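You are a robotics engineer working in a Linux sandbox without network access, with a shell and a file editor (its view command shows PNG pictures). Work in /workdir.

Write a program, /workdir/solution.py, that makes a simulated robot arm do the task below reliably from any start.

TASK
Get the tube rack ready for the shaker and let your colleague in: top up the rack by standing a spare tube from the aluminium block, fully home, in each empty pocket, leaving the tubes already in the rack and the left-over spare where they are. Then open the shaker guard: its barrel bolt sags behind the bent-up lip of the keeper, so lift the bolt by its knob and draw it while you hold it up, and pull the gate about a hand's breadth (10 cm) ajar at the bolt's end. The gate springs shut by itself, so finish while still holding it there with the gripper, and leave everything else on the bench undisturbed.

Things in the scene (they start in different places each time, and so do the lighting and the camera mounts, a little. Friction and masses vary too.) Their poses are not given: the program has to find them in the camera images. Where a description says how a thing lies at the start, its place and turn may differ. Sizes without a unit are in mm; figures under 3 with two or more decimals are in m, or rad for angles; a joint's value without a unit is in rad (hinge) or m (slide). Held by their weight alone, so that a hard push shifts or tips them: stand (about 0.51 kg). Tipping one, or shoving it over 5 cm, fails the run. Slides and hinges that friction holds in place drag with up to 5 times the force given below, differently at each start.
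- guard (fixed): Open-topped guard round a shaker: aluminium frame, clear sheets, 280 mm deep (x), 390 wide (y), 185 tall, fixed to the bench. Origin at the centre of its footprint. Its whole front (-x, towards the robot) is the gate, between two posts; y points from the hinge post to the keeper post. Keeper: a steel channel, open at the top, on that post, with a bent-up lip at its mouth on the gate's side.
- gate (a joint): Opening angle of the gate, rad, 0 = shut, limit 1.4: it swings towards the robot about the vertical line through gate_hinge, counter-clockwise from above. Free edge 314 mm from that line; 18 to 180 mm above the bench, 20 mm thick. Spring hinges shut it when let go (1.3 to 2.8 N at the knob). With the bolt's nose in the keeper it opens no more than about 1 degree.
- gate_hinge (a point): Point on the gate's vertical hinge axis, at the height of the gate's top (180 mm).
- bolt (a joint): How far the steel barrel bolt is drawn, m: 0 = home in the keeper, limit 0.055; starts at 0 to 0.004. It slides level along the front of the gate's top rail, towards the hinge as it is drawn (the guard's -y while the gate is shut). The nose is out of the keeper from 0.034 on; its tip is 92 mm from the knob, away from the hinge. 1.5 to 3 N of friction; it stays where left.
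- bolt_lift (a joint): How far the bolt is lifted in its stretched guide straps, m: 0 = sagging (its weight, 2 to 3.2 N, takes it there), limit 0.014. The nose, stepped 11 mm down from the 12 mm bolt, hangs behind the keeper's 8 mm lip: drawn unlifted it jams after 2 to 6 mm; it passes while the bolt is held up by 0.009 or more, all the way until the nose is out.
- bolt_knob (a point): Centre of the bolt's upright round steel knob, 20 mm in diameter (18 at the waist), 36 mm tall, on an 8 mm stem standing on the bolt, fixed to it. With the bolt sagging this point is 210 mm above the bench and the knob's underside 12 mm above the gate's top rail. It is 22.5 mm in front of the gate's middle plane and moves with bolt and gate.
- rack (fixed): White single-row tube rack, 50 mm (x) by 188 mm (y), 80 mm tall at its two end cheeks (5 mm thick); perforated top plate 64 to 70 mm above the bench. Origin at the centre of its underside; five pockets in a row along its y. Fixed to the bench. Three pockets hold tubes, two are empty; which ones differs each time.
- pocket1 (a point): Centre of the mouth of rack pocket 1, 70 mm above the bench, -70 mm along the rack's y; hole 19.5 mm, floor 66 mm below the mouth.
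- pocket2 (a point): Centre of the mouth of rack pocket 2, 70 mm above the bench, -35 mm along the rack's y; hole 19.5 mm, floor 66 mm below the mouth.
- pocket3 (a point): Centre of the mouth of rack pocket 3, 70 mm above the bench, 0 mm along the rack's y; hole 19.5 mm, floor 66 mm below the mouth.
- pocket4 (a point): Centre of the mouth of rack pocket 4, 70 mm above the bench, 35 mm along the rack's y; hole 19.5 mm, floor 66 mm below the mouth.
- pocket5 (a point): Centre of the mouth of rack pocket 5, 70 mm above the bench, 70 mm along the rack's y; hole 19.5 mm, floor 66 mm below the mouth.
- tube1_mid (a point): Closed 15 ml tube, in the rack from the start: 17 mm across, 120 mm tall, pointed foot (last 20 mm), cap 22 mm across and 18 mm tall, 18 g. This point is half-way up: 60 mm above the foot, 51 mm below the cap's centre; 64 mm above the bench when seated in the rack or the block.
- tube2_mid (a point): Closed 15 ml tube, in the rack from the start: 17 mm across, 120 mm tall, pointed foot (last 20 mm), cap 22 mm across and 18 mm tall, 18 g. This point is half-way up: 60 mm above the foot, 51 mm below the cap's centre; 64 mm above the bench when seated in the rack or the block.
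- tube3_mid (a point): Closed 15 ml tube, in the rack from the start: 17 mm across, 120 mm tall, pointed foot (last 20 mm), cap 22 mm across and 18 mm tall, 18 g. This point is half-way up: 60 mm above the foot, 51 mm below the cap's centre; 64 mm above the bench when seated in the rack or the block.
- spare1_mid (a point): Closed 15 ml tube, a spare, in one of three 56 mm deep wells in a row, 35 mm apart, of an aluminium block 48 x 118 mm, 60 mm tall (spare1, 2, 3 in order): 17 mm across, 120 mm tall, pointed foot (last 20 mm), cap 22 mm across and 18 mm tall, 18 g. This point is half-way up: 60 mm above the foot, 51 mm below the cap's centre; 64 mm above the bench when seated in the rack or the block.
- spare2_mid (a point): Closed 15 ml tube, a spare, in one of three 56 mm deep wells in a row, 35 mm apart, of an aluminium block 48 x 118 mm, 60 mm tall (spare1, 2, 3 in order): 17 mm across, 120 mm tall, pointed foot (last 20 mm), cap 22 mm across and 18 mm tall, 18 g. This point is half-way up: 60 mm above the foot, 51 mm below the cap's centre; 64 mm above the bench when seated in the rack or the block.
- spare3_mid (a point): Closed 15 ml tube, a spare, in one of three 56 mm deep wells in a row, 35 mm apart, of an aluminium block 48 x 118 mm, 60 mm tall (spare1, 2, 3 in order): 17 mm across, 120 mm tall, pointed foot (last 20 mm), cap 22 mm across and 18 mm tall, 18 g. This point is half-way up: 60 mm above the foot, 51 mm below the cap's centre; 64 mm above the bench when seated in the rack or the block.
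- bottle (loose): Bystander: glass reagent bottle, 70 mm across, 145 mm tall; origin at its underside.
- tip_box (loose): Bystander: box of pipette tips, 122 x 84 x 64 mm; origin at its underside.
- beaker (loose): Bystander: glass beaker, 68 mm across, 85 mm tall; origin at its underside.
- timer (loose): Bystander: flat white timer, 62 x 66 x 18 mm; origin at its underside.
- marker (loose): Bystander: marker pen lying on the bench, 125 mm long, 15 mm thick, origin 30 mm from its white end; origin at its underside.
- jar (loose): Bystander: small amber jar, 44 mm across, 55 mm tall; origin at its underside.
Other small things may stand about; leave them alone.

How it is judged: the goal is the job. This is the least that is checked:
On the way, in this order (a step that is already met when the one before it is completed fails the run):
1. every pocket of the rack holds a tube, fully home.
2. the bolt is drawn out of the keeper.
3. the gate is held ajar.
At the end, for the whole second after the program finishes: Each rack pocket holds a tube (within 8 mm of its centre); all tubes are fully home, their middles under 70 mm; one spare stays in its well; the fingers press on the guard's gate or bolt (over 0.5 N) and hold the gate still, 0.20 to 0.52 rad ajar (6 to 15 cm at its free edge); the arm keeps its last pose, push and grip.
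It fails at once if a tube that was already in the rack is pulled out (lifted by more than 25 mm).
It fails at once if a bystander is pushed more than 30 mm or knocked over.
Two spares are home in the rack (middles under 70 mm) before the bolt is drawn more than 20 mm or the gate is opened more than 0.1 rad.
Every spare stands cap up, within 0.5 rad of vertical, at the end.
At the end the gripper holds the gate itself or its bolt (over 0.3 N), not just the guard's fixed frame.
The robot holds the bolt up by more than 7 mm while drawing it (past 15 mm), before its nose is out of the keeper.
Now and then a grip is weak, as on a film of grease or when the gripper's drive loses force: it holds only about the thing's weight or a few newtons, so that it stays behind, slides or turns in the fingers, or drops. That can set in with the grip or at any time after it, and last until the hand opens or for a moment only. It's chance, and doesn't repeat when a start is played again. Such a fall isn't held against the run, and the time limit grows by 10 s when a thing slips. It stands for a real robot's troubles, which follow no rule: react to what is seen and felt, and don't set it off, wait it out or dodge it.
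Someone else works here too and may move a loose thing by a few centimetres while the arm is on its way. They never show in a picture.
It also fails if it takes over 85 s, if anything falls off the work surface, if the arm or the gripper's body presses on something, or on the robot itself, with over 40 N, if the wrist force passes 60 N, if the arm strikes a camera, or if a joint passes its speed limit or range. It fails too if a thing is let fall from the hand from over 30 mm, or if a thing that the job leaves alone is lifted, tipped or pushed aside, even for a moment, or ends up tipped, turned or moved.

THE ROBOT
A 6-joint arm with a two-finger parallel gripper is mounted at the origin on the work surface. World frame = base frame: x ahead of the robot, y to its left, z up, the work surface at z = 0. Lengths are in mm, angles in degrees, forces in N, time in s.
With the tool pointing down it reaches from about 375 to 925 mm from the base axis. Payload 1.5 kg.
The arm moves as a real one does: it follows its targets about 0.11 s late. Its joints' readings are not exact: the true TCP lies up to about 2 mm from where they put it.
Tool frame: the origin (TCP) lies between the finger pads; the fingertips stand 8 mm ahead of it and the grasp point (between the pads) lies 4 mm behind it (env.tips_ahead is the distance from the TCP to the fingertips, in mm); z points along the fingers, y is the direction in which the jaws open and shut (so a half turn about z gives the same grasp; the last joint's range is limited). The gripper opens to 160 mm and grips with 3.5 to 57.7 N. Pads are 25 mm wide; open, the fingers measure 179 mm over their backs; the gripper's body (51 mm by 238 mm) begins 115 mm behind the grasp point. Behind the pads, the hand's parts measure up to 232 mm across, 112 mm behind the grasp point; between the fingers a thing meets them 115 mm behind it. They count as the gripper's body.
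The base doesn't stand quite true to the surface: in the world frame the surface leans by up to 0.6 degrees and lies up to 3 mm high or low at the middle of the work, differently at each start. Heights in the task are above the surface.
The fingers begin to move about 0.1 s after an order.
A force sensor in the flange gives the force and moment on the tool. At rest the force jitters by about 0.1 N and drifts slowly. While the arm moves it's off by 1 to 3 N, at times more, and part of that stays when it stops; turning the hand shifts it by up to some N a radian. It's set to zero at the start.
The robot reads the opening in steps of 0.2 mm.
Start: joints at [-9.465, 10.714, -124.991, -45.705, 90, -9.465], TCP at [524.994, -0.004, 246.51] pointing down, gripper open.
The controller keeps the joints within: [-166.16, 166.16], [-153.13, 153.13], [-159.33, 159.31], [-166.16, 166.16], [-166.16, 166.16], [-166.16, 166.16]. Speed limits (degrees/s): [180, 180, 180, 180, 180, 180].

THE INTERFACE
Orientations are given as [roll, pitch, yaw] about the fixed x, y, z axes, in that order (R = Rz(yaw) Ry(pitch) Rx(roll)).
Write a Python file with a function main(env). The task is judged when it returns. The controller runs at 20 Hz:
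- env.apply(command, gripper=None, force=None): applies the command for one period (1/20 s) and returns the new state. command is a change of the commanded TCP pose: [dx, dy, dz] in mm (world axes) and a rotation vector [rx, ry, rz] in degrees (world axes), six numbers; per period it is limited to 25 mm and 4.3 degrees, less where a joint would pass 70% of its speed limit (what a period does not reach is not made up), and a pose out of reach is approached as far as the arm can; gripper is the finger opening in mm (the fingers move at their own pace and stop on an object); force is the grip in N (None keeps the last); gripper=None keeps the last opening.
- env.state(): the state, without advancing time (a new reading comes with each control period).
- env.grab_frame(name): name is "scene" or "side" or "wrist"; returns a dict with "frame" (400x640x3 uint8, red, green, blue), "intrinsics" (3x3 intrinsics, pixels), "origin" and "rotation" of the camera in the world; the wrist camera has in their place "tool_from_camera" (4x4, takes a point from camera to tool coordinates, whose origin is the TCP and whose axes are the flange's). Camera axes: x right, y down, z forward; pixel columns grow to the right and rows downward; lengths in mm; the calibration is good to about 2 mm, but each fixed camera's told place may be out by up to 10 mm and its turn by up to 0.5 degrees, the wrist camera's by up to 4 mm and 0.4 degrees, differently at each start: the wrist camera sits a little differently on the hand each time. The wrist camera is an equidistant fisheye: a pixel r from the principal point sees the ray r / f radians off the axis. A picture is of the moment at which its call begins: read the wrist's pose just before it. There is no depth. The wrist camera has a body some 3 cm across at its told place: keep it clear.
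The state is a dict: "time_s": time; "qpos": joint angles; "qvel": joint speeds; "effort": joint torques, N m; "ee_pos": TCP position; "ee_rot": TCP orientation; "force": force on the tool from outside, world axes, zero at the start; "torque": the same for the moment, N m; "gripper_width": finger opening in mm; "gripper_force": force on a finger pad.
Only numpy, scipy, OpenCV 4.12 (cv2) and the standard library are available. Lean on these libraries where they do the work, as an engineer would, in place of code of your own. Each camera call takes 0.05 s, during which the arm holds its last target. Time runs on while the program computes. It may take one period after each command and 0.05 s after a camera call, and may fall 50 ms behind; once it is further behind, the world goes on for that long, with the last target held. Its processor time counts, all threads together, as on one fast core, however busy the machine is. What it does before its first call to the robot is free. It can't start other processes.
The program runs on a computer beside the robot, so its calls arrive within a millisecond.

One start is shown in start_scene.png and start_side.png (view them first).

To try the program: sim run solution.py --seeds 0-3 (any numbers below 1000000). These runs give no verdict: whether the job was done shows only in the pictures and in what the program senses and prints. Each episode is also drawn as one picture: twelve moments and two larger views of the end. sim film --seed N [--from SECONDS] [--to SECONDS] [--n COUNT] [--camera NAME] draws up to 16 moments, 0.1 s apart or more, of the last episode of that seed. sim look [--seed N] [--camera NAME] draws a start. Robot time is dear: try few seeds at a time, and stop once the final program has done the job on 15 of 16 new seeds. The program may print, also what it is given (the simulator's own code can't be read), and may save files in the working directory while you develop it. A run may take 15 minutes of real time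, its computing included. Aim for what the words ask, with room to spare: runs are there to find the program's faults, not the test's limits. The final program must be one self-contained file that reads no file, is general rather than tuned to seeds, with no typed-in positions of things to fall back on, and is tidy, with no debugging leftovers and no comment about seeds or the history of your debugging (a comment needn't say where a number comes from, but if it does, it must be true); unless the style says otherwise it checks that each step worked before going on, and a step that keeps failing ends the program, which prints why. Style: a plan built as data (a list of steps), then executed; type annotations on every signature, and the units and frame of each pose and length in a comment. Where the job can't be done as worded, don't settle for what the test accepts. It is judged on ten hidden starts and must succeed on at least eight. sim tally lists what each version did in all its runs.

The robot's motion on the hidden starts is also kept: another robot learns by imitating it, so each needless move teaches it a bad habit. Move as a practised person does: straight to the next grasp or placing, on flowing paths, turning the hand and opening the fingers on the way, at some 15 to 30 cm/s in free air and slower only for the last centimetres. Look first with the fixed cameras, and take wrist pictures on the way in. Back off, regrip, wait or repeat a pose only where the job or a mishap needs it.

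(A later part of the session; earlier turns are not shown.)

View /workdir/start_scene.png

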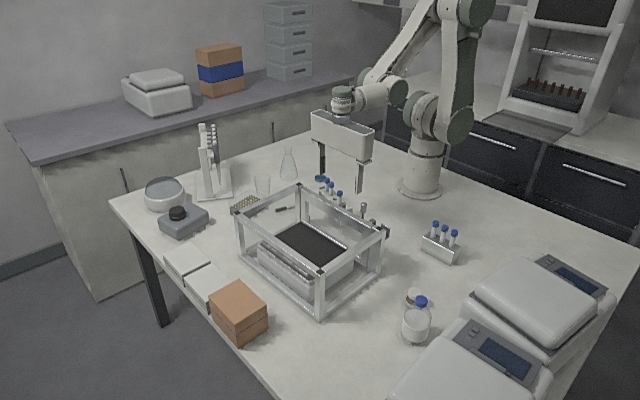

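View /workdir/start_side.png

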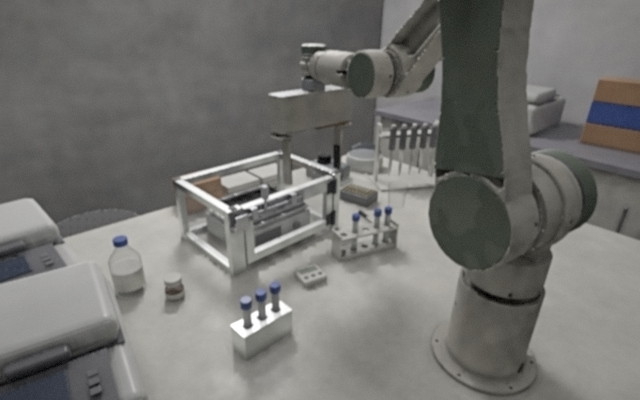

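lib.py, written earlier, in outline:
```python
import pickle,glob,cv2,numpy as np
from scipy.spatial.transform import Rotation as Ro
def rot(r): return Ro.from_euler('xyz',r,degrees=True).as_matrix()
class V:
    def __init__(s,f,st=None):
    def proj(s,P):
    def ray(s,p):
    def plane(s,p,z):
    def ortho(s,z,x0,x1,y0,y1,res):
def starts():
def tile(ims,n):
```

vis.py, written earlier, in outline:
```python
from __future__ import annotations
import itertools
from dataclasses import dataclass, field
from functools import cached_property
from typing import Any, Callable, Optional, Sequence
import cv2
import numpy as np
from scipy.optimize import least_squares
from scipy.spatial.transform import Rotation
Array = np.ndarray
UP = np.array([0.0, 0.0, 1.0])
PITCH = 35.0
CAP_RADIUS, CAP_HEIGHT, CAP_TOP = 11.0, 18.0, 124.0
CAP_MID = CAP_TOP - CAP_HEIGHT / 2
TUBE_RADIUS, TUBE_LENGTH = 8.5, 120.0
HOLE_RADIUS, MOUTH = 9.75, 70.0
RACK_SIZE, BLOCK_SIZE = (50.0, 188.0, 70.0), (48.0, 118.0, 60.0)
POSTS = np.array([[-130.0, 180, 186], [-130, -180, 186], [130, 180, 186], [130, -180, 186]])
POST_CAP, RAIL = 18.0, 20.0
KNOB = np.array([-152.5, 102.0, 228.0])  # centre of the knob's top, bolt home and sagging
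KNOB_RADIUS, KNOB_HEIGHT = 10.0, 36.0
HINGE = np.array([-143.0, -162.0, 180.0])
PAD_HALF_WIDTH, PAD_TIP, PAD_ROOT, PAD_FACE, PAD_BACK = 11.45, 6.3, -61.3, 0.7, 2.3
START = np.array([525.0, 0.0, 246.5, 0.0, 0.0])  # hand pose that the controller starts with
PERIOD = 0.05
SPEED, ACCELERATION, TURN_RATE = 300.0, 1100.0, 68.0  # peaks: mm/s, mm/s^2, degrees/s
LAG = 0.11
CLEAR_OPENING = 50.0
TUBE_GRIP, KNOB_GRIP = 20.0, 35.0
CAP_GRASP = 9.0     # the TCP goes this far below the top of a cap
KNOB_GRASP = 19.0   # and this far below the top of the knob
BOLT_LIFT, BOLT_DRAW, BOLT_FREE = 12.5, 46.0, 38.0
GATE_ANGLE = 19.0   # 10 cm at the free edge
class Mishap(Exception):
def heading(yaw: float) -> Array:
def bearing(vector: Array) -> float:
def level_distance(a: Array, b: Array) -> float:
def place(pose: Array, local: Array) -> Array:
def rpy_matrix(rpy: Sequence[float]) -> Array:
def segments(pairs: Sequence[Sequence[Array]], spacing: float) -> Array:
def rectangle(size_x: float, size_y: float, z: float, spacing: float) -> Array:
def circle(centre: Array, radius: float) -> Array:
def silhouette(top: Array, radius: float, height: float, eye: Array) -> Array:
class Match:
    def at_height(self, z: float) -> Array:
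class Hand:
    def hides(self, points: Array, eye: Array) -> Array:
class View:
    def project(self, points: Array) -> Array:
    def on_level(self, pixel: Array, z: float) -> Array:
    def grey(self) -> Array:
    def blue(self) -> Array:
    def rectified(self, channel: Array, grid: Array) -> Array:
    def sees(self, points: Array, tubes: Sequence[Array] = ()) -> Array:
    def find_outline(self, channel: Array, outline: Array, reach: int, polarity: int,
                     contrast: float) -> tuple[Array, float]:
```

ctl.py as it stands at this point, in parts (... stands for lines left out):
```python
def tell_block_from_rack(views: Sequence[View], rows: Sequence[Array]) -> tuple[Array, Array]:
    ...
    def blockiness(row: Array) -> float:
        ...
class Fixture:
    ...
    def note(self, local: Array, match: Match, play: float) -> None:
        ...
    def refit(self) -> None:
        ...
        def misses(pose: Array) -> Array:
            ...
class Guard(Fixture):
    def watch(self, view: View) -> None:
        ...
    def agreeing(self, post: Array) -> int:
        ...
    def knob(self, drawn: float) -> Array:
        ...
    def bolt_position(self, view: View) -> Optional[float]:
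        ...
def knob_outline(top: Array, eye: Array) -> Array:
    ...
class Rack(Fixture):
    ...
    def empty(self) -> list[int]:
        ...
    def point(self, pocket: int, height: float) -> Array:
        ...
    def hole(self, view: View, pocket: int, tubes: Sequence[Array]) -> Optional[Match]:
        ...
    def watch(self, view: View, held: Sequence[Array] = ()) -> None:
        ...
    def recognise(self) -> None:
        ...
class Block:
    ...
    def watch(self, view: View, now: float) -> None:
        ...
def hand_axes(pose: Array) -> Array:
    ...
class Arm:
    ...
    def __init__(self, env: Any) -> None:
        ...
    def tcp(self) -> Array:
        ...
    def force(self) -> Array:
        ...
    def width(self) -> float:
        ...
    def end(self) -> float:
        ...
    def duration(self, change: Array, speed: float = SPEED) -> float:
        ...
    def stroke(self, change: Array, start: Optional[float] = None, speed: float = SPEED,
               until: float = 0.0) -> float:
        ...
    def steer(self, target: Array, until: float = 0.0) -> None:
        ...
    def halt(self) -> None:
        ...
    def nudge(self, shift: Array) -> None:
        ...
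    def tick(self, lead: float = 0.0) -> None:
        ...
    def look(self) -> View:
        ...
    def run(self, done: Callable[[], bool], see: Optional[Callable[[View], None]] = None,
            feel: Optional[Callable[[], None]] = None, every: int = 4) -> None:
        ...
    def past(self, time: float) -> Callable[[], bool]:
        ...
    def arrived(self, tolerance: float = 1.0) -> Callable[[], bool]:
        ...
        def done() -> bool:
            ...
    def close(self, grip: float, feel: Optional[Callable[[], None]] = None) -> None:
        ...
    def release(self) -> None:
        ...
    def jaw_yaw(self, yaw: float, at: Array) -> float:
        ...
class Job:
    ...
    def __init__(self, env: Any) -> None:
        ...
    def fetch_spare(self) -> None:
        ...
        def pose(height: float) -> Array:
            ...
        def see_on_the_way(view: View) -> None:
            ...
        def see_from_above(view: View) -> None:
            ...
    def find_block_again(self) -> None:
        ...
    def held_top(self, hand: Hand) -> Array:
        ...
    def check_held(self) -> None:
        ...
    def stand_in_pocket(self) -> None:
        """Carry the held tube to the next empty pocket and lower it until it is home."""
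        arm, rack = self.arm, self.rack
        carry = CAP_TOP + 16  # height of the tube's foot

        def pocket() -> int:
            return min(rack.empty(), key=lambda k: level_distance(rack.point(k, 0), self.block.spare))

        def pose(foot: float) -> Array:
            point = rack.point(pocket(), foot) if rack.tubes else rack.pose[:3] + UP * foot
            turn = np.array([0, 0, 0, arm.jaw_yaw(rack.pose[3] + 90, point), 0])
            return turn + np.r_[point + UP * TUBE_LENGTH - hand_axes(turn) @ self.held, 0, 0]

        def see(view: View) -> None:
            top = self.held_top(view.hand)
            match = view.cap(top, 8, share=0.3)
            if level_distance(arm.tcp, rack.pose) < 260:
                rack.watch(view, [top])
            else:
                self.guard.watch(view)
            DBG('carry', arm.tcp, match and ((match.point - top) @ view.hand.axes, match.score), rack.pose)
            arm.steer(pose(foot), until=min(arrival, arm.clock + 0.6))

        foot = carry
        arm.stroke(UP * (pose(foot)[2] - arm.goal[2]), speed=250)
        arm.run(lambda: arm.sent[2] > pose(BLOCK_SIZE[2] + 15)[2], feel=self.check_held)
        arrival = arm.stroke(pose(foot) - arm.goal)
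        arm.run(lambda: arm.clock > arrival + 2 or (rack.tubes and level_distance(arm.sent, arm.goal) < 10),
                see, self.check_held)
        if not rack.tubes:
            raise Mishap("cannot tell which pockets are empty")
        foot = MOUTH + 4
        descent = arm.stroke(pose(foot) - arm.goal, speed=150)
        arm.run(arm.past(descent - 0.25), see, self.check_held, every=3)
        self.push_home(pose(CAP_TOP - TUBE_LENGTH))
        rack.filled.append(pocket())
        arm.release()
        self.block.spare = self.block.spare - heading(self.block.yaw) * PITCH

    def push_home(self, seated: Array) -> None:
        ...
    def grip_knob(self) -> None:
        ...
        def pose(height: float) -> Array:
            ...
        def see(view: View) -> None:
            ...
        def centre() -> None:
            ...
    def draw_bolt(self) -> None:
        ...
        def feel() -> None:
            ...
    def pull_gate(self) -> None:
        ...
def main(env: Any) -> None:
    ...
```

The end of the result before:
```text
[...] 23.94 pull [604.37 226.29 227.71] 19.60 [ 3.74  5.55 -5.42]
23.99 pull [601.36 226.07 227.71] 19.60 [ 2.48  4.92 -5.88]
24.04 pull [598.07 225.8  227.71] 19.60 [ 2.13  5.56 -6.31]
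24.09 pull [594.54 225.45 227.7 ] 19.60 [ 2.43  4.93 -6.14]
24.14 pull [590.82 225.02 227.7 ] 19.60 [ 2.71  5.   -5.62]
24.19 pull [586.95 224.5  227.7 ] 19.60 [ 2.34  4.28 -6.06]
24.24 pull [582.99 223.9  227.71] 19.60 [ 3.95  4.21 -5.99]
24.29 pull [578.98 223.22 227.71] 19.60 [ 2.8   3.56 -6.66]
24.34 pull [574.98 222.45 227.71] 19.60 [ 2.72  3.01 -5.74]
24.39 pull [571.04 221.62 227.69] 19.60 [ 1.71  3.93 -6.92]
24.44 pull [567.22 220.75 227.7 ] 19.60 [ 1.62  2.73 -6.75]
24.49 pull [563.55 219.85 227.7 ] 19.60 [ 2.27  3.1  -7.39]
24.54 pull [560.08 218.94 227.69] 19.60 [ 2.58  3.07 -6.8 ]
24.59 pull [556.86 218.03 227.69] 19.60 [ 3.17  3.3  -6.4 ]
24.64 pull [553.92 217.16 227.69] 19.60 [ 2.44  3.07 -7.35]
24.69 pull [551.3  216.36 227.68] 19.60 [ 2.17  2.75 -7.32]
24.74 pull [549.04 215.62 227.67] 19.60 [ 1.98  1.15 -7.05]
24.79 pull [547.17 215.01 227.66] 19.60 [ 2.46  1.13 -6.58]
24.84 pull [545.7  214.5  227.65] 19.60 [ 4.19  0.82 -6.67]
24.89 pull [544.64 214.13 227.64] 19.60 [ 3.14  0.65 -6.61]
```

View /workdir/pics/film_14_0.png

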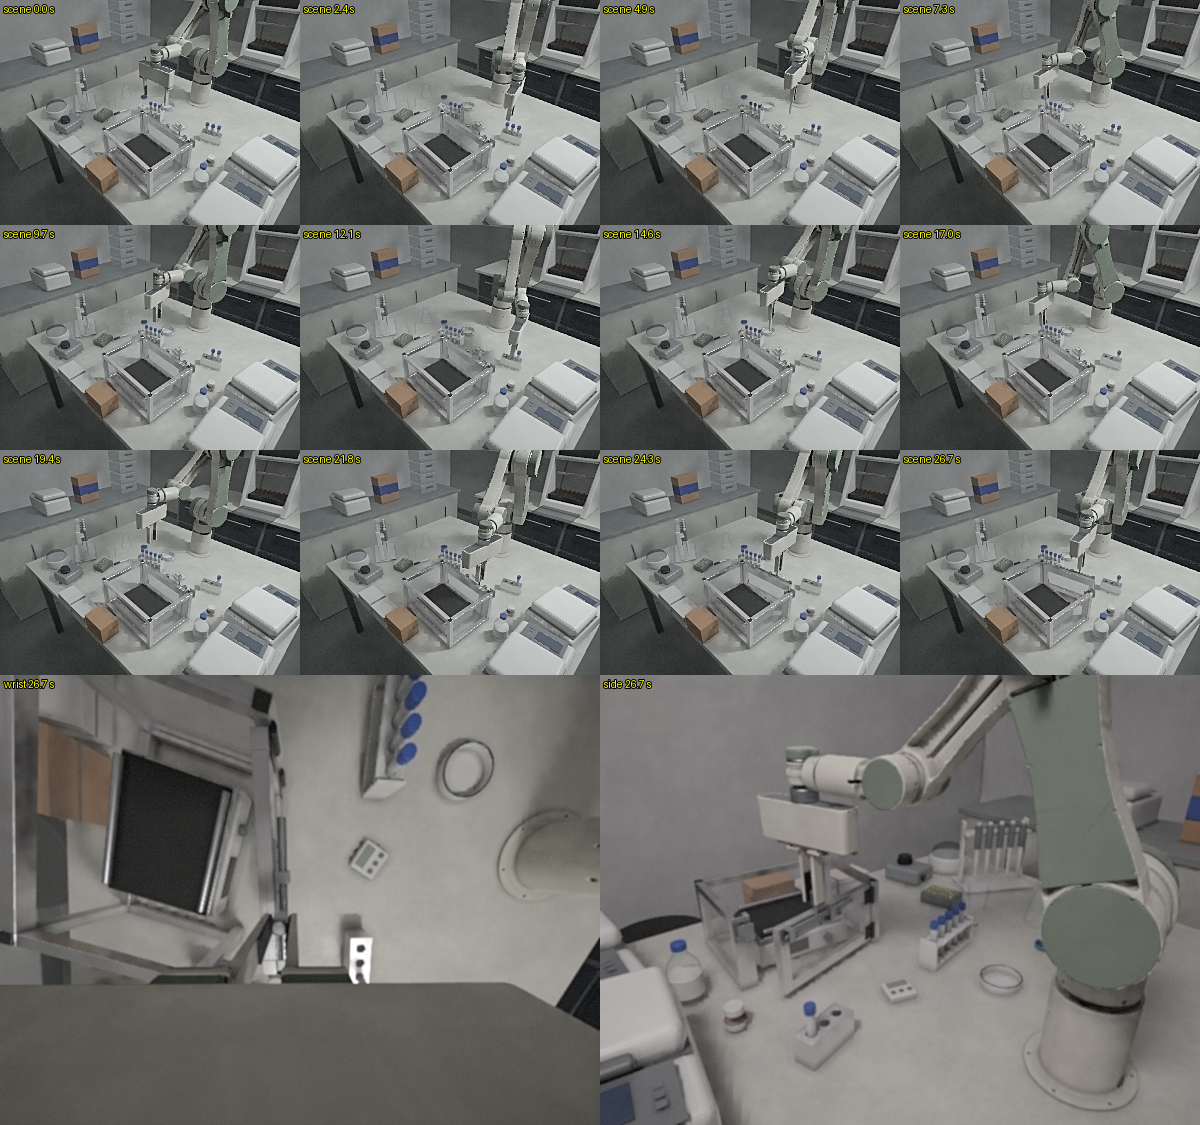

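```bash
cd /workdir; python3 - <<'E'
s=open('ctl.py').read()
s=s.replace("""        rack.filled.append(pocket())
        arm.release()
""","""        v = arm.look(); top = self.held_top(v.hand); m = v.cap(top, 8, share=0.3)
        DBG('seated', arm.tcp, m and ((m.point - top) @ v.hand.axes, m.score))
        rack.filled.append(pocket())
        arm.release()
        arm.look()
""")
open('ctl.py','w').write(s)
E
cat vis.py ctl.py harness.py > dev.py; sim run dev.py --seeds 1-6; for f in $(ls -t d/run_*.txt | head -6); do echo $f; grep -E "survey|recog|grip |seated|unsure" $f; grep -B3 seated $f | grep push; grep close $f | tail -1; grep "knob \[" $f | tail -1; done
```

```text
seed 1: ran (25.33 s, 0.33 s of it while the program computed)
  peaks (forces smoothed over 0.04 s; joint_speed as a share of its limit): {'wrist_N': 16.02, 'joint_speed': 0.62}
  printed:
    tag 13658_7486 t 23.9333
seed 2: ran (26.75 s, 0.3 s of it while the program computed)
  peaks (forces smoothed over 0.04 s; joint_speed as a share of its limit): {'wrist_N': 16.62, 'joint_speed': 0.62}
  printed:
    tag 13706_7715 t 25.4
seed 3: ran (25.25 s, 0.3 s of it while the program computed)
  peaks (forces smoothed over 0.04 s; joint_speed as a share of its limit): {'wrist_N': 28.08, 'joint_speed': 0.61}
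  printed:
    tag 13637_7606 t 23.9
seed 4: ran (24.95 s, 0.35 s of it while the program computed)
  peaks (forces smoothed over 0.04 s; joint_speed as a share of its limit): {'wrist_N': 22.34, 'joint_speed': 0.59}
  printed:
    tag 13751_7887 t 23.6
seed 5: ran (26.51 s, 0.26 s of it while the program computed)
  peaks (forces smoothed over 0.04 s; joint_speed as a share of its limit): {'wrist_N': 28.64, 'joint_speed': 0.61}
  printed:
    tag 13625_7510 t 25.1583
seed 6: ran (24.07 s, 0.33 s of it while the program computed)
  peaks (forces smoothed over 0.04 s; joint_speed as a share of its limit): {'wrist_N': 17.09, 'joint_speed': 0.62}
  printed:
    tag 13632_7644 t 22.6667
seed 1 drawn, picture: /workdir/pics/film_20_1.png
seed 2 drawn, picture: /workdir/pics/film_20_2.png
seed 3 drawn, picture: /workdir/pics/film_20_3.png
seed 4 drawn, picture: /workdir/pics/film_20_4.png
seed 5 drawn, picture: /workdir/pics/film_20_5.png
seed 6 drawn, picture: /workdir/pics/film_20_6.png
6 run
d/run_13706_7715.txt
0.00 survey [680. 140.   0.  14.] [380. 282.   0.   0.] [ 428.  -222.     0.     7.5]
0.90 recognise (0, 2, 4) {1: 0.38766834020614627, 3: 0.4426895666122437} [(0.83035790681839, 2)]
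3.90 grip 21.38 [371.15 239.68 115.48] [370.49 239.75 124.  ] (([369.84, 239.74, 124.  ]), 0.4540640711784363)
8.45 seated [ 412.25 -202.7   112.36] (([ 0.13,  0.56, -0.  ]), 0.51179438829422)
12.75 grip 21.38 [370.84 274.31 115.36] [370.65 274.07 124.  ] (([369.81, 275.46, 124.  ]), 0.49256595969200134)
17.85 seated [ 425.38 -270.84  111.58] (([-1.48,  0.98, -0.  ]), 0.5373173952102661)
8.35 push [ 0.35 -0.11  0.21] [-0.5  0.2 -2.5] [-0.34  0.19 -0.07]
8.40 push [ 0.39 -0.17 -0.73] [-0.55  0.27 -2.63] [-0.06  0.12 -0.22]
8.45 push [ 0.81 -0.82 -1.17] [-0.96  0.91 -3.18] [-0.6  -0.17  5.88]
17.75 push [ 0.3  -0.2   0.17] [-0.31  0.25 -2.5 ] [-0.71  0.58 -0.43]
17.80 push [ 0.35 -0.26 -0.77] [-0.36  0.31 -2.62] [-0.77  0.21  0.63]
17.85 push [ 0.48 -0.44 -1.64] [-0.49  0.49 -2.73] [-1.3   1.44  5.93]
22.00 close 19.60 [-2.76 -1.59  2.11]
21.45 knob [511.76 179.5  215.67] [683.22 118.46   0.48  13.44] 2.94
d/run_13625_7510.txt
0.00 survey [725.  40.   0. -10.] [422. 288.   0.   0.] [ 398.  -240.     0.   -22.5]
3.66 grip 21.38 [424.39 258.82 115.24] [424.4  258.55 124.  ] (([424.82, 258.25, 124.  ]), 0.5245946049690247)
6.11 recognise (0, 2, 3) {1: 0.551726131439209, 4: 0.04682308316230774, -1: 0.6126269090175629} [(0.5985492146015168, 2), (1.164353040456772, 1)]
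8.66 seated [ 430.58 -151.31  111.54] (([ 0.71, -0.08,  0.  ]), 0.5117139220237732)
12.76 grip 21.38 [426.54 292.93 115.29] [426.26 292.92 124.  ] (([426.89, 292.39, 124.  ]), 0.517776608467102)
17.76 seated [ 408.29 -218.34  110.68] (([ 0.39, -0.67,  0.  ]), 0.5392055511474609)
8.56 push [ 0.49 -0.2   0.12] [-0.56  0.21 -2.49] [ 0.58  1.42 -0.33]
8.61 push [ 0.53 -0.26 -0.81] [-0.59  0.28 -2.62] [0.22 0.85 0.15]
8.66 push [ 0.91 -0.67 -1.37] [-0.97  0.69 -3.05] [-3.02  1.89  9.32]
17.66 push [ 0.49 -0.25 -0.74] [-0.55  0.29 -2.62] [-0.85  0.18 -0.46]
17.71 push [ 0.44 -0.23 -1.82] [-0.49  0.27 -2.53] [-0.86  0.63 -0.1 ]
17.76 push [ 0.97 -1.15 -1.99] [-1.02  1.19 -3.24] [-3.67  2.15  9.73]
21.76 close 19.60 [-4.73 -1.54  2.26]
21.31 knob [595.45 176.54 215.77] [723.2   47.08   0.15 -12.14] 1.76
d/run_13632_7644.txt
0.00 survey [765.  45.   0. -10.] [458. 312.   0.   0.] [ 482.  -114.     0.     7.5]
0.62 recognise (0, 2, 3) {1: 0.0, 4: 0.48268917083740237, -1: 0.04153022050857544} [(0.04153022050857544, 1), (0.48268917083740237, 2)]
3.72 grip 21.58 [452.6  283.61 115.23] [452.51 283.5  124.  ] (([453.01, 283.49, 124.  ]), 0.5023829340934753)
7.67 seated [467.03 -16.77 114.4 ] (([0.22, 0.04, 0.  ]), 0.4710901081562042)
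11.22 grip 21.58 [449.54 317.97 115.17] [449.37 318.06 124.  ] (([449.86, 318.02, 124.  ]), 0.5326876044273376)
15.92 seated [ 477.47 -122.04  114.02] (([ 0.06, -0.39,  0.  ]), 0.5019603371620178)
7.57 push [ 0.51  0.04 -1.85] [-0.51 -0.04 -2.53] [-0.24 -0.93 -0.44]
7.62 push [ 0.4   0.05 -2.99] [-0.4  -0.05 -2.26] [-1.15 -0.21  1.69]
7.67 push [ 1.28 -0.49 -3.12] [-1.28  0.49 -2.86] [-1.98 -0.05  8.64]
15.82 push [ 0.43 -0.16 -1.86] [-0.43  0.16 -2.52] [ 0.32  0.14 -0.36]
15.87 push [ 0.32 -0.11 -3.02] [-0.32  0.11 -2.23] [ 0.64 -0.6  -0.53]
15.92 push [ 0.99 -0.81 -3.23] [-0.99  0.81 -2.75] [-1.39  0.01  6.39]
19.27 close 19.60 [-2.25  0.22  1.06]
18.82 knob [623.84 164.7  217.22] [757.24  41.02   1.73  -9.65] 7.40
d/run_13751_7887.txt
0.00 survey [795.  30.   0.  -6.] [392.  264.    0.   -7.5] [ 428.  -126.     0.    -7.5]
0.95 recognise (0, 2, 3) {1: 0.4452181446552277, 4: 0.4032288479804993, -1: -0.08145030707120895} [(0.36376783758401876, 1), (0.848446992635727, 2)]
3.90 grip 21.58 [399.78 230.97 115.4 ] [399.57 230.81 124.  ] (([399.66, 230.6 , 124.  ]), 0.47065213322639465)
8.00 seated [ 441.55 -101.36  115.6 ] (([-0.14, -0.11,  0.  ]), 0.4874194264411926)
11.80 grip 21.58 [405.9  265.1  115.33] [405.5  265.19 124.  ] (([405.8 , 264.37, 124.  ]), 0.49144119024276733)
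16.50 seated [ 431.49 -205.41  119.37] (([1.67, 0.06, 0.  ]), 0.4609759449958801)
7.90 push [ 0.57 -0.03 -0.8 ] [-0.57  0.03 -2.59] [ 0.11  1.03 -0.05]
7.95 push [ 0.52 -0.06 -1.88] [-0.52  0.06 -2.49] [-0.6   1.58 -0.01]
8.00 push [ 0.72 -0.29 -2.69] [-0.72  0.31 -2.56] [-2.01  2.05  6.81]
16.40 push [-0.2   0.95  2.1 ] [-0.53  0.04 -2.2 ] [-0.11  2.13  0.93]
16.45 push [-0.18  0.89  1.17] [-0.56  0.14 -2.35] [-0.73  3.07  2.64]
16.50 push [0.48 0.54 1.01] [-1.25  0.62 -3.29] [-2.77  5.55 10.79]
20.35 close 19.60 [-4.4  -0.26  3.07]
19.90 knob [660.67 148.16 218.21] [802.14  33.76   2.77  -5.79] 5.95
d/run_13637_7606.txt
0.00 survey [740. -10.   0.  -2.] [428. 294.   0.   0.] [ 446.  -252.     0.    37.5]
0.90 recognise (0, 1, 3) {2: 0.517583190202713, 4: 0.4881589698791504, -1: -0.07211260616779328} [(0.4454705840349198, 1), (1.0057421600818635, 2)]
3.70 grip 21.38 [423.71 262.68 115.19] [423.64 262.54 124.  ] (([421.74, 262.5 , 124.  ]), 0.4401823878288269)
8.00 seated [ 404.45 -171.44  113.5 ] (([0.5 , 2.07, 0.01]), 0.42504531145095825)
12.20 grip 21.38 [420.74 297.43 115.23] [420.75 297.1  124.  ] (([418.92, 297.5 , 124.  ]), 0.4681098759174347)
16.90 seated [ 438.47 -231.45  116.01] (([0.98, 2.14, 0.  ]), 0.4660850465297699)
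7.90 push [-0.27 -1.29  5.2 ] [-0.26  0.85 -3.33] [-2.19 -1.88  2.32]
7.95 push [-0.33 -1.21  3.51] [-0.28  0.7  -2.62] [-2.17 -1.16  3.27]
8.00 push [ 0.44 -2.33  3.34] [-1.13  1.78 -3.48] [-5.72 -0.38 12.97]
16.80 push [ 0.3  -0.11  9.05] [-0.31  0.13 -4.21] [-0.14  0.07 -0.59]
16.85 push [ 0.29 -0.12  6.85] [-0.3   0.14 -3.68] [-0.24  0.11 -0.4 ]
16.90 push [ 0.84 -0.86  5.69] [-0.84  0.88 -3.81] [-1.89  1.18  9.64]
20.55 close 19.60 [-0.14  0.37 -1.08]
20.00 knob [580.79  86.91 214.85] [730.78 -16.2   -0.59  -1.44] 1.89
d/run_13658_7486.txt
0.00 survey [745. 175.   0.  24.] [332.  330.    0.   -7.5] [458. -96.   0.   0.]
0.63 recognise (0, 2, 4) {1: 0.4357359099388123, 3: 0.0} [(0.4357359099388123, 2)]
3.98 grip 21.38 [320.8  296.67 115.33] [320.65 296.47 124.  ] (([320.64, 296.22, 124.  ]), 0.513754665851593)
8.23 seated [454.77 -58.86 114.29] (([ 0.11,  0.21, -0.  ]), 0.5501097440719604)
12.23 grip 21.38 [326.83 330.47 115.26] [326.77 330.39 124.  ] (([326.76, 329.7 , 124.  ]), 0.5386916995048523)
16.98 seated [ 452.45 -129.32  114.33] (([0.6 , 0.02, 0.  ]), 0.5586581230163574)
8.13 push [ 0.49 -0.04  0.15] [-0.49  0.04 -2.48] [0.16 0.19 0.93]
8.18 push [ 0.56 -0.08 -0.78] [-0.56  0.08 -2.61] [ 0.39 -0.08  0.83]
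8.23 push [ 0.67 -0.15 -1.72] [-0.67  0.15 -2.66] [-1.58  1.33  5.66]
16.88 push [0.45 0.04 0.23] [-0.51  0.03 -2.5 ] [ 0.23 -0.21  0.74]
16.93 push [ 0.52 -0.01 -0.7 ] [-0.57  0.07 -2.63] [0.24 0.03 1.01]
16.98 push [ 0.83 -0.29 -1.4 ] [-0.88  0.36 -2.93] [-1.78  0.18  8.37]
20.53 close 19.60 [-2.85 -1.12  1.37]
19.98 knob [556.47 193.59 215.41] [736.22 164.39  -0.05  23.84] 1.41
```

```bash
cd /workdir; cat > ends.py <<'E'
import sys,glob,cv2,numpy as np
fs=sorted(glob.glob('pics/film_%s_*.png'%sys.argv[1]),key=lambda f:int(f.split('_')[-1][:-4]))
ims=[]
for f in fs:
    im=cv2.imread(f)[675:,600:][100:400,50:500].copy();cv2.putText(im,f.split('_')[-1],(5,20),0,.6,(0,255,255),2);ims.append(im)
while len(ims)%4: ims.append(ims[0]*0)
cv2.imwrite('d/e.png',np.vstack([np.hstack(ims[i:i+4]) for i in range(0,len(ims),4)]))
E
python3 ends.py 20; cat > c.py <<'E'
from lib import *
for f in sorted(glob.glob('d/run_*.pkl')):
    log,fr=pickle.load(open(f,'rb'))
    F=np.array([s['force'] for _,_,s in log]);i=np.linalg.norm(F,axis=1).argmax();print(f,log[i][2]['time_s'],F[i])
E
python3 c.py; grep -E "bolt|pull|close" d/run_13625_7510.txt | awk 'NR<22||NR%3==0'; grep -E "above|carry|grip " d/run_13637_7606.txt | head -22
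```

View /workdir/d/e.png

```text
d/run_13543_7633.pkl 10.5417 [  7.81 -12.82   0.29]
d/run_13625_7510.pkl 17.8583 [-7.22  5.42 29.63]
d/run_13632_7644.pkl 16.0167 [-3.39 -3.46 18.17]
d/run_13637_7606.pkl 8.1 [-12.49   1.34  28.35]
d/run_13658_7486.pkl 17.0833 [-10.16   1.72  17.37]
d/run_13706_7715.pkl 8.55 [-5.57  1.31 18.36]
d/run_13751_7887.pkl 16.6 [-3.62 13.89 23.29]
21.46 close 50.09 [-0.16 -0.59 -0.64]
21.51 close 50.09 [-0.45 -0.71 -0.31]
21.56 close 45.54 [-0.35 -0.51  0.78]
21.61 close 37.42 [-0.51 -1.02  0.19]
21.66 close 27.92 [-0.4  -1.13 -0.57]
21.71 close 19.40 [-6.36 -1.2   3.8 ]
21.76 close 19.60 [-4.73 -1.54  2.26]
21.76 draw_bolt
21.86 bolt [594.52 177.18 208.87] 19.60 [ 2.24 -3.65  1.76]
21.91 bolt [594.43 177.18 208.88] 19.60 [ 1.77 -3.26  0.46]
21.96 bolt [594.15 177.21 208.94] 19.60 [ 0.87 -0.46 -2.92]
22.01 bolt [593.67 177.25 209.36] 19.60 [-0.02  1.   -4.03]
22.06 bolt [593.57 177.25 210.94] 19.60 [ 0.04  0.61 -3.93]
22.11 bolt [593.71 177.22 213.29] 19.60 [-0.58 -0.4  -3.77]
22.16 bolt [593.88 177.17 215.86] 19.60 [-0.   -0.78 -3.66]
22.21 bolt [594.01 177.14 218.24] 19.60 [ 0.65 -1.08 -3.18]
22.26 bolt [594.14 177.11 220.13] 19.60 [ 0.74 -2.37 -2.43]
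22.36 bolt [594.24 177.08 221.6 ] 19.60 [ 1.15 -2.52 -2.77]
22.41 bolt [594.21 177.09 221.49] 19.60 [ 1.06 -2.06 -2.52]
22.46 bolt [594.17 177.09 221.46] 19.60 [ 1.11 -1.87 -2.79]
22.51 bolt [594.14 177.09 221.54] 19.60 [ 0.36 -2.15 -3.17]
22.66 bolt [593.43 174.64 222.43] 19.60 [-6.18 -2.07 -2.82]
22.81 bolt [591.53 165.73 222.34] 19.60 [-6.12 -1.45 -2.93]
22.96 bolt [589.38 155.49 222.35] 19.60 [-6.28 -2.46 -3.14]
23.11 bolt [587.41 146.08 222.38] 19.60 [-5.26 -1.57 -3.67]
23.26 bolt [586.04 139.56 222.38] 19.60 [-5.21 -2.62 -2.79]
23.41 pull [585.57 137.34 222.38] 19.60 [-0.99  5.44 -2.76]
23.56 pull [585.22 137.07 222.71] 19.60 [ 2.02  5.54 -5.41]
23.71 pull [581.08 136.78 222.69] 19.60 [ 1.16  4.77 -4.82]
23.86 pull [573.12 137.3  222.7 ] 19.60 [ 1.38  4.96 -4.77]
24.01 pull [562.55 137.61 222.72] 19.60 [ 0.65  3.28 -3.9 ]
24.16 pull [550.58 137.37 222.72] 19.60 [ 1.16  1.9  -5.24]
24.31 pull [538.6  136.47 222.72] 19.60 [ 1.62  2.83 -5.58]
24.46 pull [527.99 135.14 222.73] 19.60 [ 1.55  2.   -6.36]
24.61 pull [519.99 133.78 222.71] 19.60 [ 1.67  0.16 -5.27]
24.76 pull [515.51 132.9  222.67] 19.60 [ 1.5  -1.24 -4.01]
2.50 above [425.82 259.43 193.31] [-0.38 -0.14  0.    0.56  0.  ] 2.10
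2.70 above [424.88 264.37 172.27] [-0.22 -0.57  0.    0.36  0.  ] 2.30
2.90 above [424.16 264.27 145.36] [-0.33 -0.14  0.    0.36  0.  ] 2.50
3.10 above [423.21 263.72 122.15] [-0.38 -0.57  0.    0.36  0.  ] 2.70
3.70 grip 21.38 [423.71 262.68 115.19] [423.64 262.54 124.  ] (([421.74, 262.5 , 124.  ]), 0.4401823878288269)
4.40 carry [422.54 260.1  212.53] None [ 438.26 -226.05   -0.35   28.58]
4.65 carry [421.83 238.01 250.28] None [ 438.26 -226.05   -0.35   28.58]
4.90 carry [418.87 191.71 251.05] None [ 438.26 -226.05   -0.35   28.58]
5.15 carry [416.18 128.76 251.2 ] (([ 0.06,  1.78, -0.  ]), 0.4487490952014923) [ 438.26 -226.05   -0.35   28.58]
5.40 carry [413.55  56.08 251.78] (([ 0.64,  1.7 , -0.  ]), 0.44066715240478516) [ 438.26 -226.05   -0.35   28.58]
5.65 carry [410.29 -17.49 251.79] (([ 0.56,  1.81, -0.  ]), 0.4292956292629242) [ 437.88 -227.6    -1.68   28.75]
5.90 carry [406.13 -82.56 251.05] (([ 0.34,  1.71, -0.  ]), 0.44985148310661316) [ 437.47 -229.38   -3.6    28.62]
6.15 carry [ 403.63 -132.9   250.02] (([0.46, 1.77, 0.  ]), 0.44955378770828247) [ 437.5  -230.08   -4.31   28.6 ]
6.40 carry [ 402.9  -162.52  247.39] (([ 0.57,  2.03, -0.  ]), 0.4698570668697357) [ 437.54 -230.42   -4.68   28.6 ]
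6.60 carry [ 405.14 -169.33  230.82] (([ 0.59,  1.85, -0.  ]), 0.4649317264556885) [ 437.57 -230.7    -5.03   28.59]
11.00 above [420.74 292.39 187.87] [-0.27 -0.3   0.   -2.07  0.  ] 10.60
11.20 above [423.01 298.27 172.65] [ 0.07  1.2   0.   -1.9   0.  ] 10.80
11.40 above [422.26 298.07 146.57] [-0.44 -1.08  0.   -1.9   0.  ] 11.00
11.60 above [421.91 298.29 123.27] [-0.15 -0.43  0.   -1.9   0.  ] 11.20
12.20 grip 21.38 [420.74 297.43 115.23] [420.75 297.1  124.  ] (([418.92, 297.5 , 124.  ]), 0.4681098759174347)
12.90 carry [420.05 295.12 213.58] (([-0.14,  1.83, -0.  ]), 0.4542582035064697) [ 437.73 -230.86   -4.96   28.67]
13.15 carry [421.06 277.29 247.22] (([-0.15,  1.63, -0.01]), 0.4405345916748047) [ 437.73 -230.86   -4.96   28.67]
```

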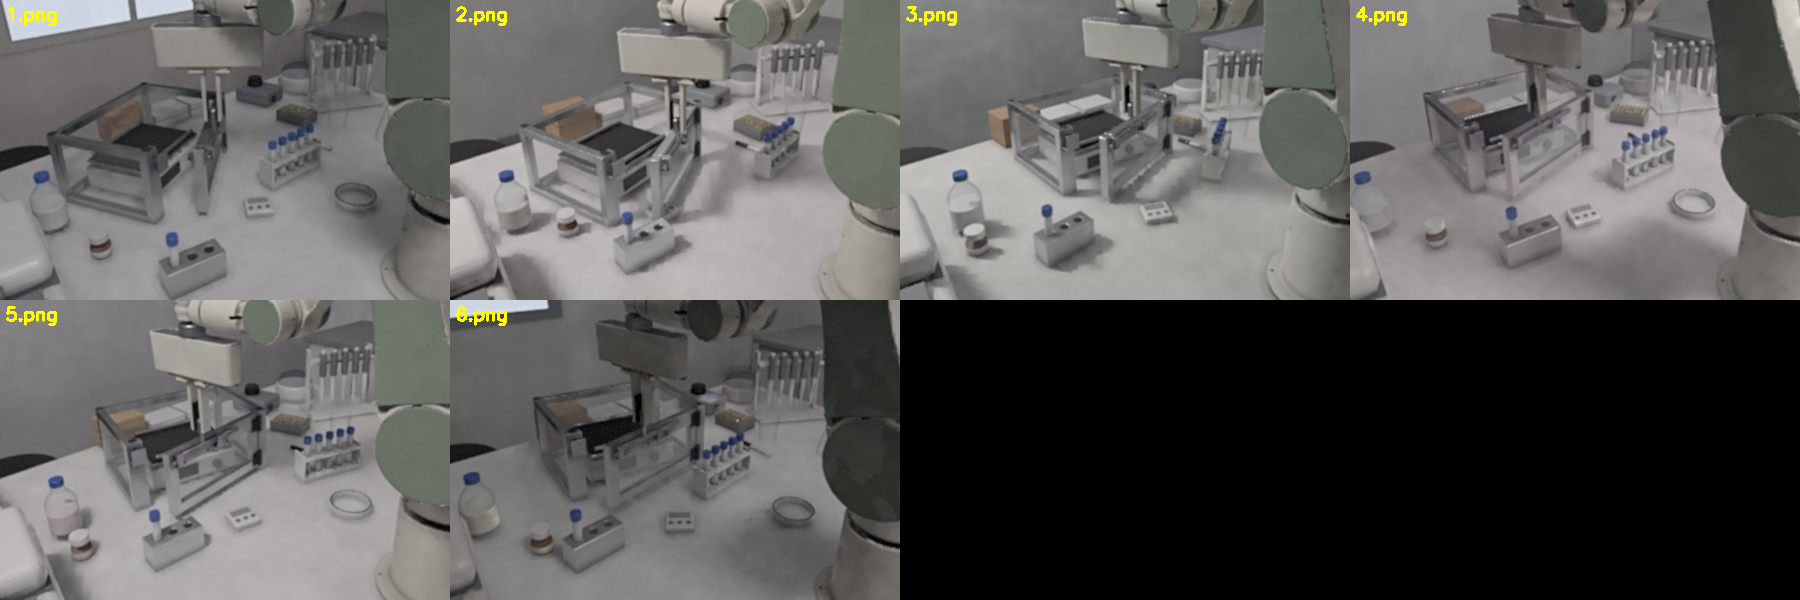

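```bash
cd /workdir; cat > rp.py <<'E'
from lib import *
from vis import *
def load(f):
    log,fr=pickle.load(open(f,'rb'))
    M=calibrate_mount(fr[0][2],160.)
    def wv(s,f):
        R=rpy_matrix(s['ee_rot']);v=View(f['frame'],f['intrinsics'],s['ee_pos']+R@M[:3,3],R@M[:3,:3],Hand(s['ee_pos'],R,s['gripper_width']));v.t=s['time_s'];v.s=s;return v
    return log,[wv(s,f) for n,s,f in fr if n=='wrist'],M,fr
E
cat > ba.py <<'E'
from rp import *
import re
from scipy.optimize import least_squares
for f in sorted(glob.glob('d/run_*.pkl')):
    log,Vs,M,fr=load(f);txt=open(f[:-3]+'txt').read()
    g=np.array(re.findall(r'knob \[.*?\] \[(.*?)\]',txt)[-1].split(),float)
    rk=np.array(re.findall(r'carry .* \[(.*?)\]$',txt,re.M)[-1].split(),float)
    tg=float(re.findall(r'([\d.]+) grip ',txt)[0]);tk=float(re.findall(r'([\d.]+) draw_bolt',txt)[0]);ts=float(re.findall(r'([\d.]+) push',txt)[0])
    X=list(place(g,POSTS[:2]))+[place(rk,np.array([0,k*35,124])) for k in range(-2,3)]
    obs=[]
    for v in Vs:
        if v.t>tk: break
        for j,x in enumerate(X):
            if j<2:
                m=v.locate(v.grey,place(g,rectangle(18,18,0,2.5)+POSTS[j]),x,6,1,.06,share=.95);m=m if m and m.score>.45 else None
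            else: m=v.cap(x,6,.95) if v.t<ts else None
            if m: obs.append((j,v,v.project(m.point)))
    J=np.array([o[0] for o in obs]);px=np.array([o[2] for o in obs]);T=np.array([o[1].hand.tcp for o in obs]);R=np.array([o[1].hand.axes for o in obs]);K=Vs[0].intrinsics
    X=np.array(X)
    def res(x,free):
        P=x[8:].reshape(-1,3)[J];t=np.einsum('ni,nij->nj',P-T,R)
        c=(t-M[:3,3]-x[:3])@(Ro.from_rotvec(x[3:6],degrees=True).as_matrix()@M[:3,:3])
        r=np.hypot(c[:,0],c[:,1]);th=np.arctan2(r,c[:,2]);p=c[:,:2]/r[:,None]*(th*(1+x[6]/100+x[7]/100*th**2))[:,None]*K[0,0]+K[:2,2]
        return np.r_[(p-px).ravel(),x[:8]*free,(x[8:]-X.ravel())*.01]
    for free in (np.ones(8)*100,np.array([.1,.1,3,.5,.5,.5,.1,100]),np.array([.1,.1,3,.5,.5,.5,.1,.1])):
        r=least_squares(res,np.r_[np.zeros(8),X.ravel()],loss='soft_l1',f_scale=.4,args=(free,));P=r.x[8:].reshape(-1,3)
        print(f[6:11],len(obs),r.x[:8],'rms %.2f'%np.sqrt(np.mean(r.fun[:2*len(obs)]**2)),'gap %.1f'%np.linalg.norm(P[0]-P[1]),P[:,2])
log,Vs,M,fr=load('d/run_13637_7606.pkl')
ims=[]
for t in (3.1,3.7,5.6,6.1,6.6,8.0,20.0,20.55,21.1,22.1):
    v=min(Vs,key=lambda v:abs(v.t-t));im=cv2.resize(v.image[150:300,225:345],None,fx=3,fy=3,interpolation=cv2.INTER_CUBIC);ims.append(np.clip(im*1.4,0,255).astype(np.uint8))
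save('d/o.png',tile(ims,5))
E
python3 ba.py
```

View /workdir/d/o.png

```text
13543 46 [ 0.  0. -0. -0.  0. -0.  0.  0.] rms 0.59 gap 358.1 [193.91 190.77 124.68 124.68 126.09 126.09 126.05]
13543 46 [ 0.11 -3.09 -0.   -0.68  0.13 -0.36  0.02  0.  ] rms 0.27 gap 358.2 [190.44 187.91 124.68 124.68 126.3  125.68 125.8 ]
13543 46 [-0.   -3.1  -0.   -0.68  0.14 -0.35 -0.11  0.08] rms 0.27 gap 358.2 [190.64 188.15 124.68 124.68 126.63 126.   126.12]
13625 61 [-0.  0.  0. -0.  0. -0.  0.  0.] rms 0.37 gap 358.4 [188.58 185.16 121.39 120.64 121.39 118.92 120.7 ]
13625 61 [-0.61 -0.42  0.   -0.1   0.15 -0.2  -0.06  0.  ] rms 0.22 gap 358.6 [188.53 185.16 121.39 121.02 121.39 119.39 120.96]
13625 61 [-0.65 -0.46  0.   -0.11  0.16 -0.2  -0.11  0.06] rms 0.22 gap 358.7 [188.5  185.19 121.39 121.09 121.39 119.45 121.04]
13632 67 [ 0.  0. -0. -0.  0. -0.  0. -0.] rms 0.42 gap 358.8 [188.22 188.07 126.54 126.08 127.47 127.12 126.08]
13632 67 [-0.26 -1.03  0.   -0.22  0.25 -0.28  0.35  0.  ] rms 0.18 gap 359.0 [186.46 186.74 123.75 126.08 124.88 124.78 126.08]
13632 67 [-0.16 -1.02  0.   -0.22  0.25 -0.28  0.39  0.12] rms 0.18 gap 359.0 [185.98 186.37 123.33 126.08 124.52 124.45 126.08]
13637 71 [ 0.    0.   -0.   -0.02  0.   -0.   -0.   -0.  ] rms 0.56 gap 358.9 [186.27 184.36 119.19 119.33 119.1  118.31 119.1 ]
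13637 71 [ 0.65 -1.93 -0.   -0.53  0.05 -0.13 -0.04 -0.  ] rms 0.27 gap 359.2 [184.75 183.44 120.41 120.46 119.1  119.76 119.1 ]
13637 71 [ 0.51 -1.94 -0.   -0.52  0.03 -0.11 -0.04 -0.33] rms 0.26 gap 359.1 [185.66 184.13 121.41 121.33 119.1  120.56 119.1 ]
13658 66 [ 0.  0. -0. -0.  0. -0. -0. -0.] rms 0.45 gap 359.7 [186.08 185.01 125.59 124.48 125.27 124.48 124.17]
13658 66 [-1.58 -1.92  0.   -0.38  0.45 -0.28 -0.24 -0.  ] rms 0.21 gap 359.8 [185.1  183.94 124.49 124.48 124.61 124.48 124.23]
13658 66 [-1.37 -1.94  0.   -0.38  0.44 -0.28 -0.05 -0.12] rms 0.21 gap 359.8 [184.73 183.6  123.98 124.48 124.1  124.48 123.72]
13706 56 [ 0.  0. -0. -0.  0. -0. -0. -0.] rms 0.78 gap 359.1 [188.12 186.2  121.27 121.87 121.54 121.87 122.42]
13706 56 [ 2.76 -3.15  0.   -0.49 -0.22 -0.49 -0.31 -0.  ] rms 0.43 gap 358.5 [188.69 184.19 123.65 121.87 123.05 121.87 123.27]
13706 56 [ 3.16 -2.64  0.   -0.39 -0.31 -0.5   0.19 -0.46] rms 0.42 gap 358.4 [188.33 183.93 122.53 121.87 121.87 121.87 122.1 ]
13751 56 [ 0.    0.   -0.   -0.01  0.   -0.   -0.   -0.  ] rms 0.56 gap 358.5 [189.11 190.2  128.27 127.03 127.47 128.87 127.03]
13751 56 [ 0.53 -1.02 -0.   -0.25  0.02 -0.3  -0.43 -0.  ] rms 0.29 gap 358.9 [189.56 190.72 128.31 127.03 128.32 129.55 127.03]
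13751 56 [ 0.77 -0.88 -0.   -0.23  0.01 -0.3  -0.1  -0.16] rms 0.29 gap 358.9 [188.75 190.04 127.42 127.03 127.37 128.56 127.03]
```

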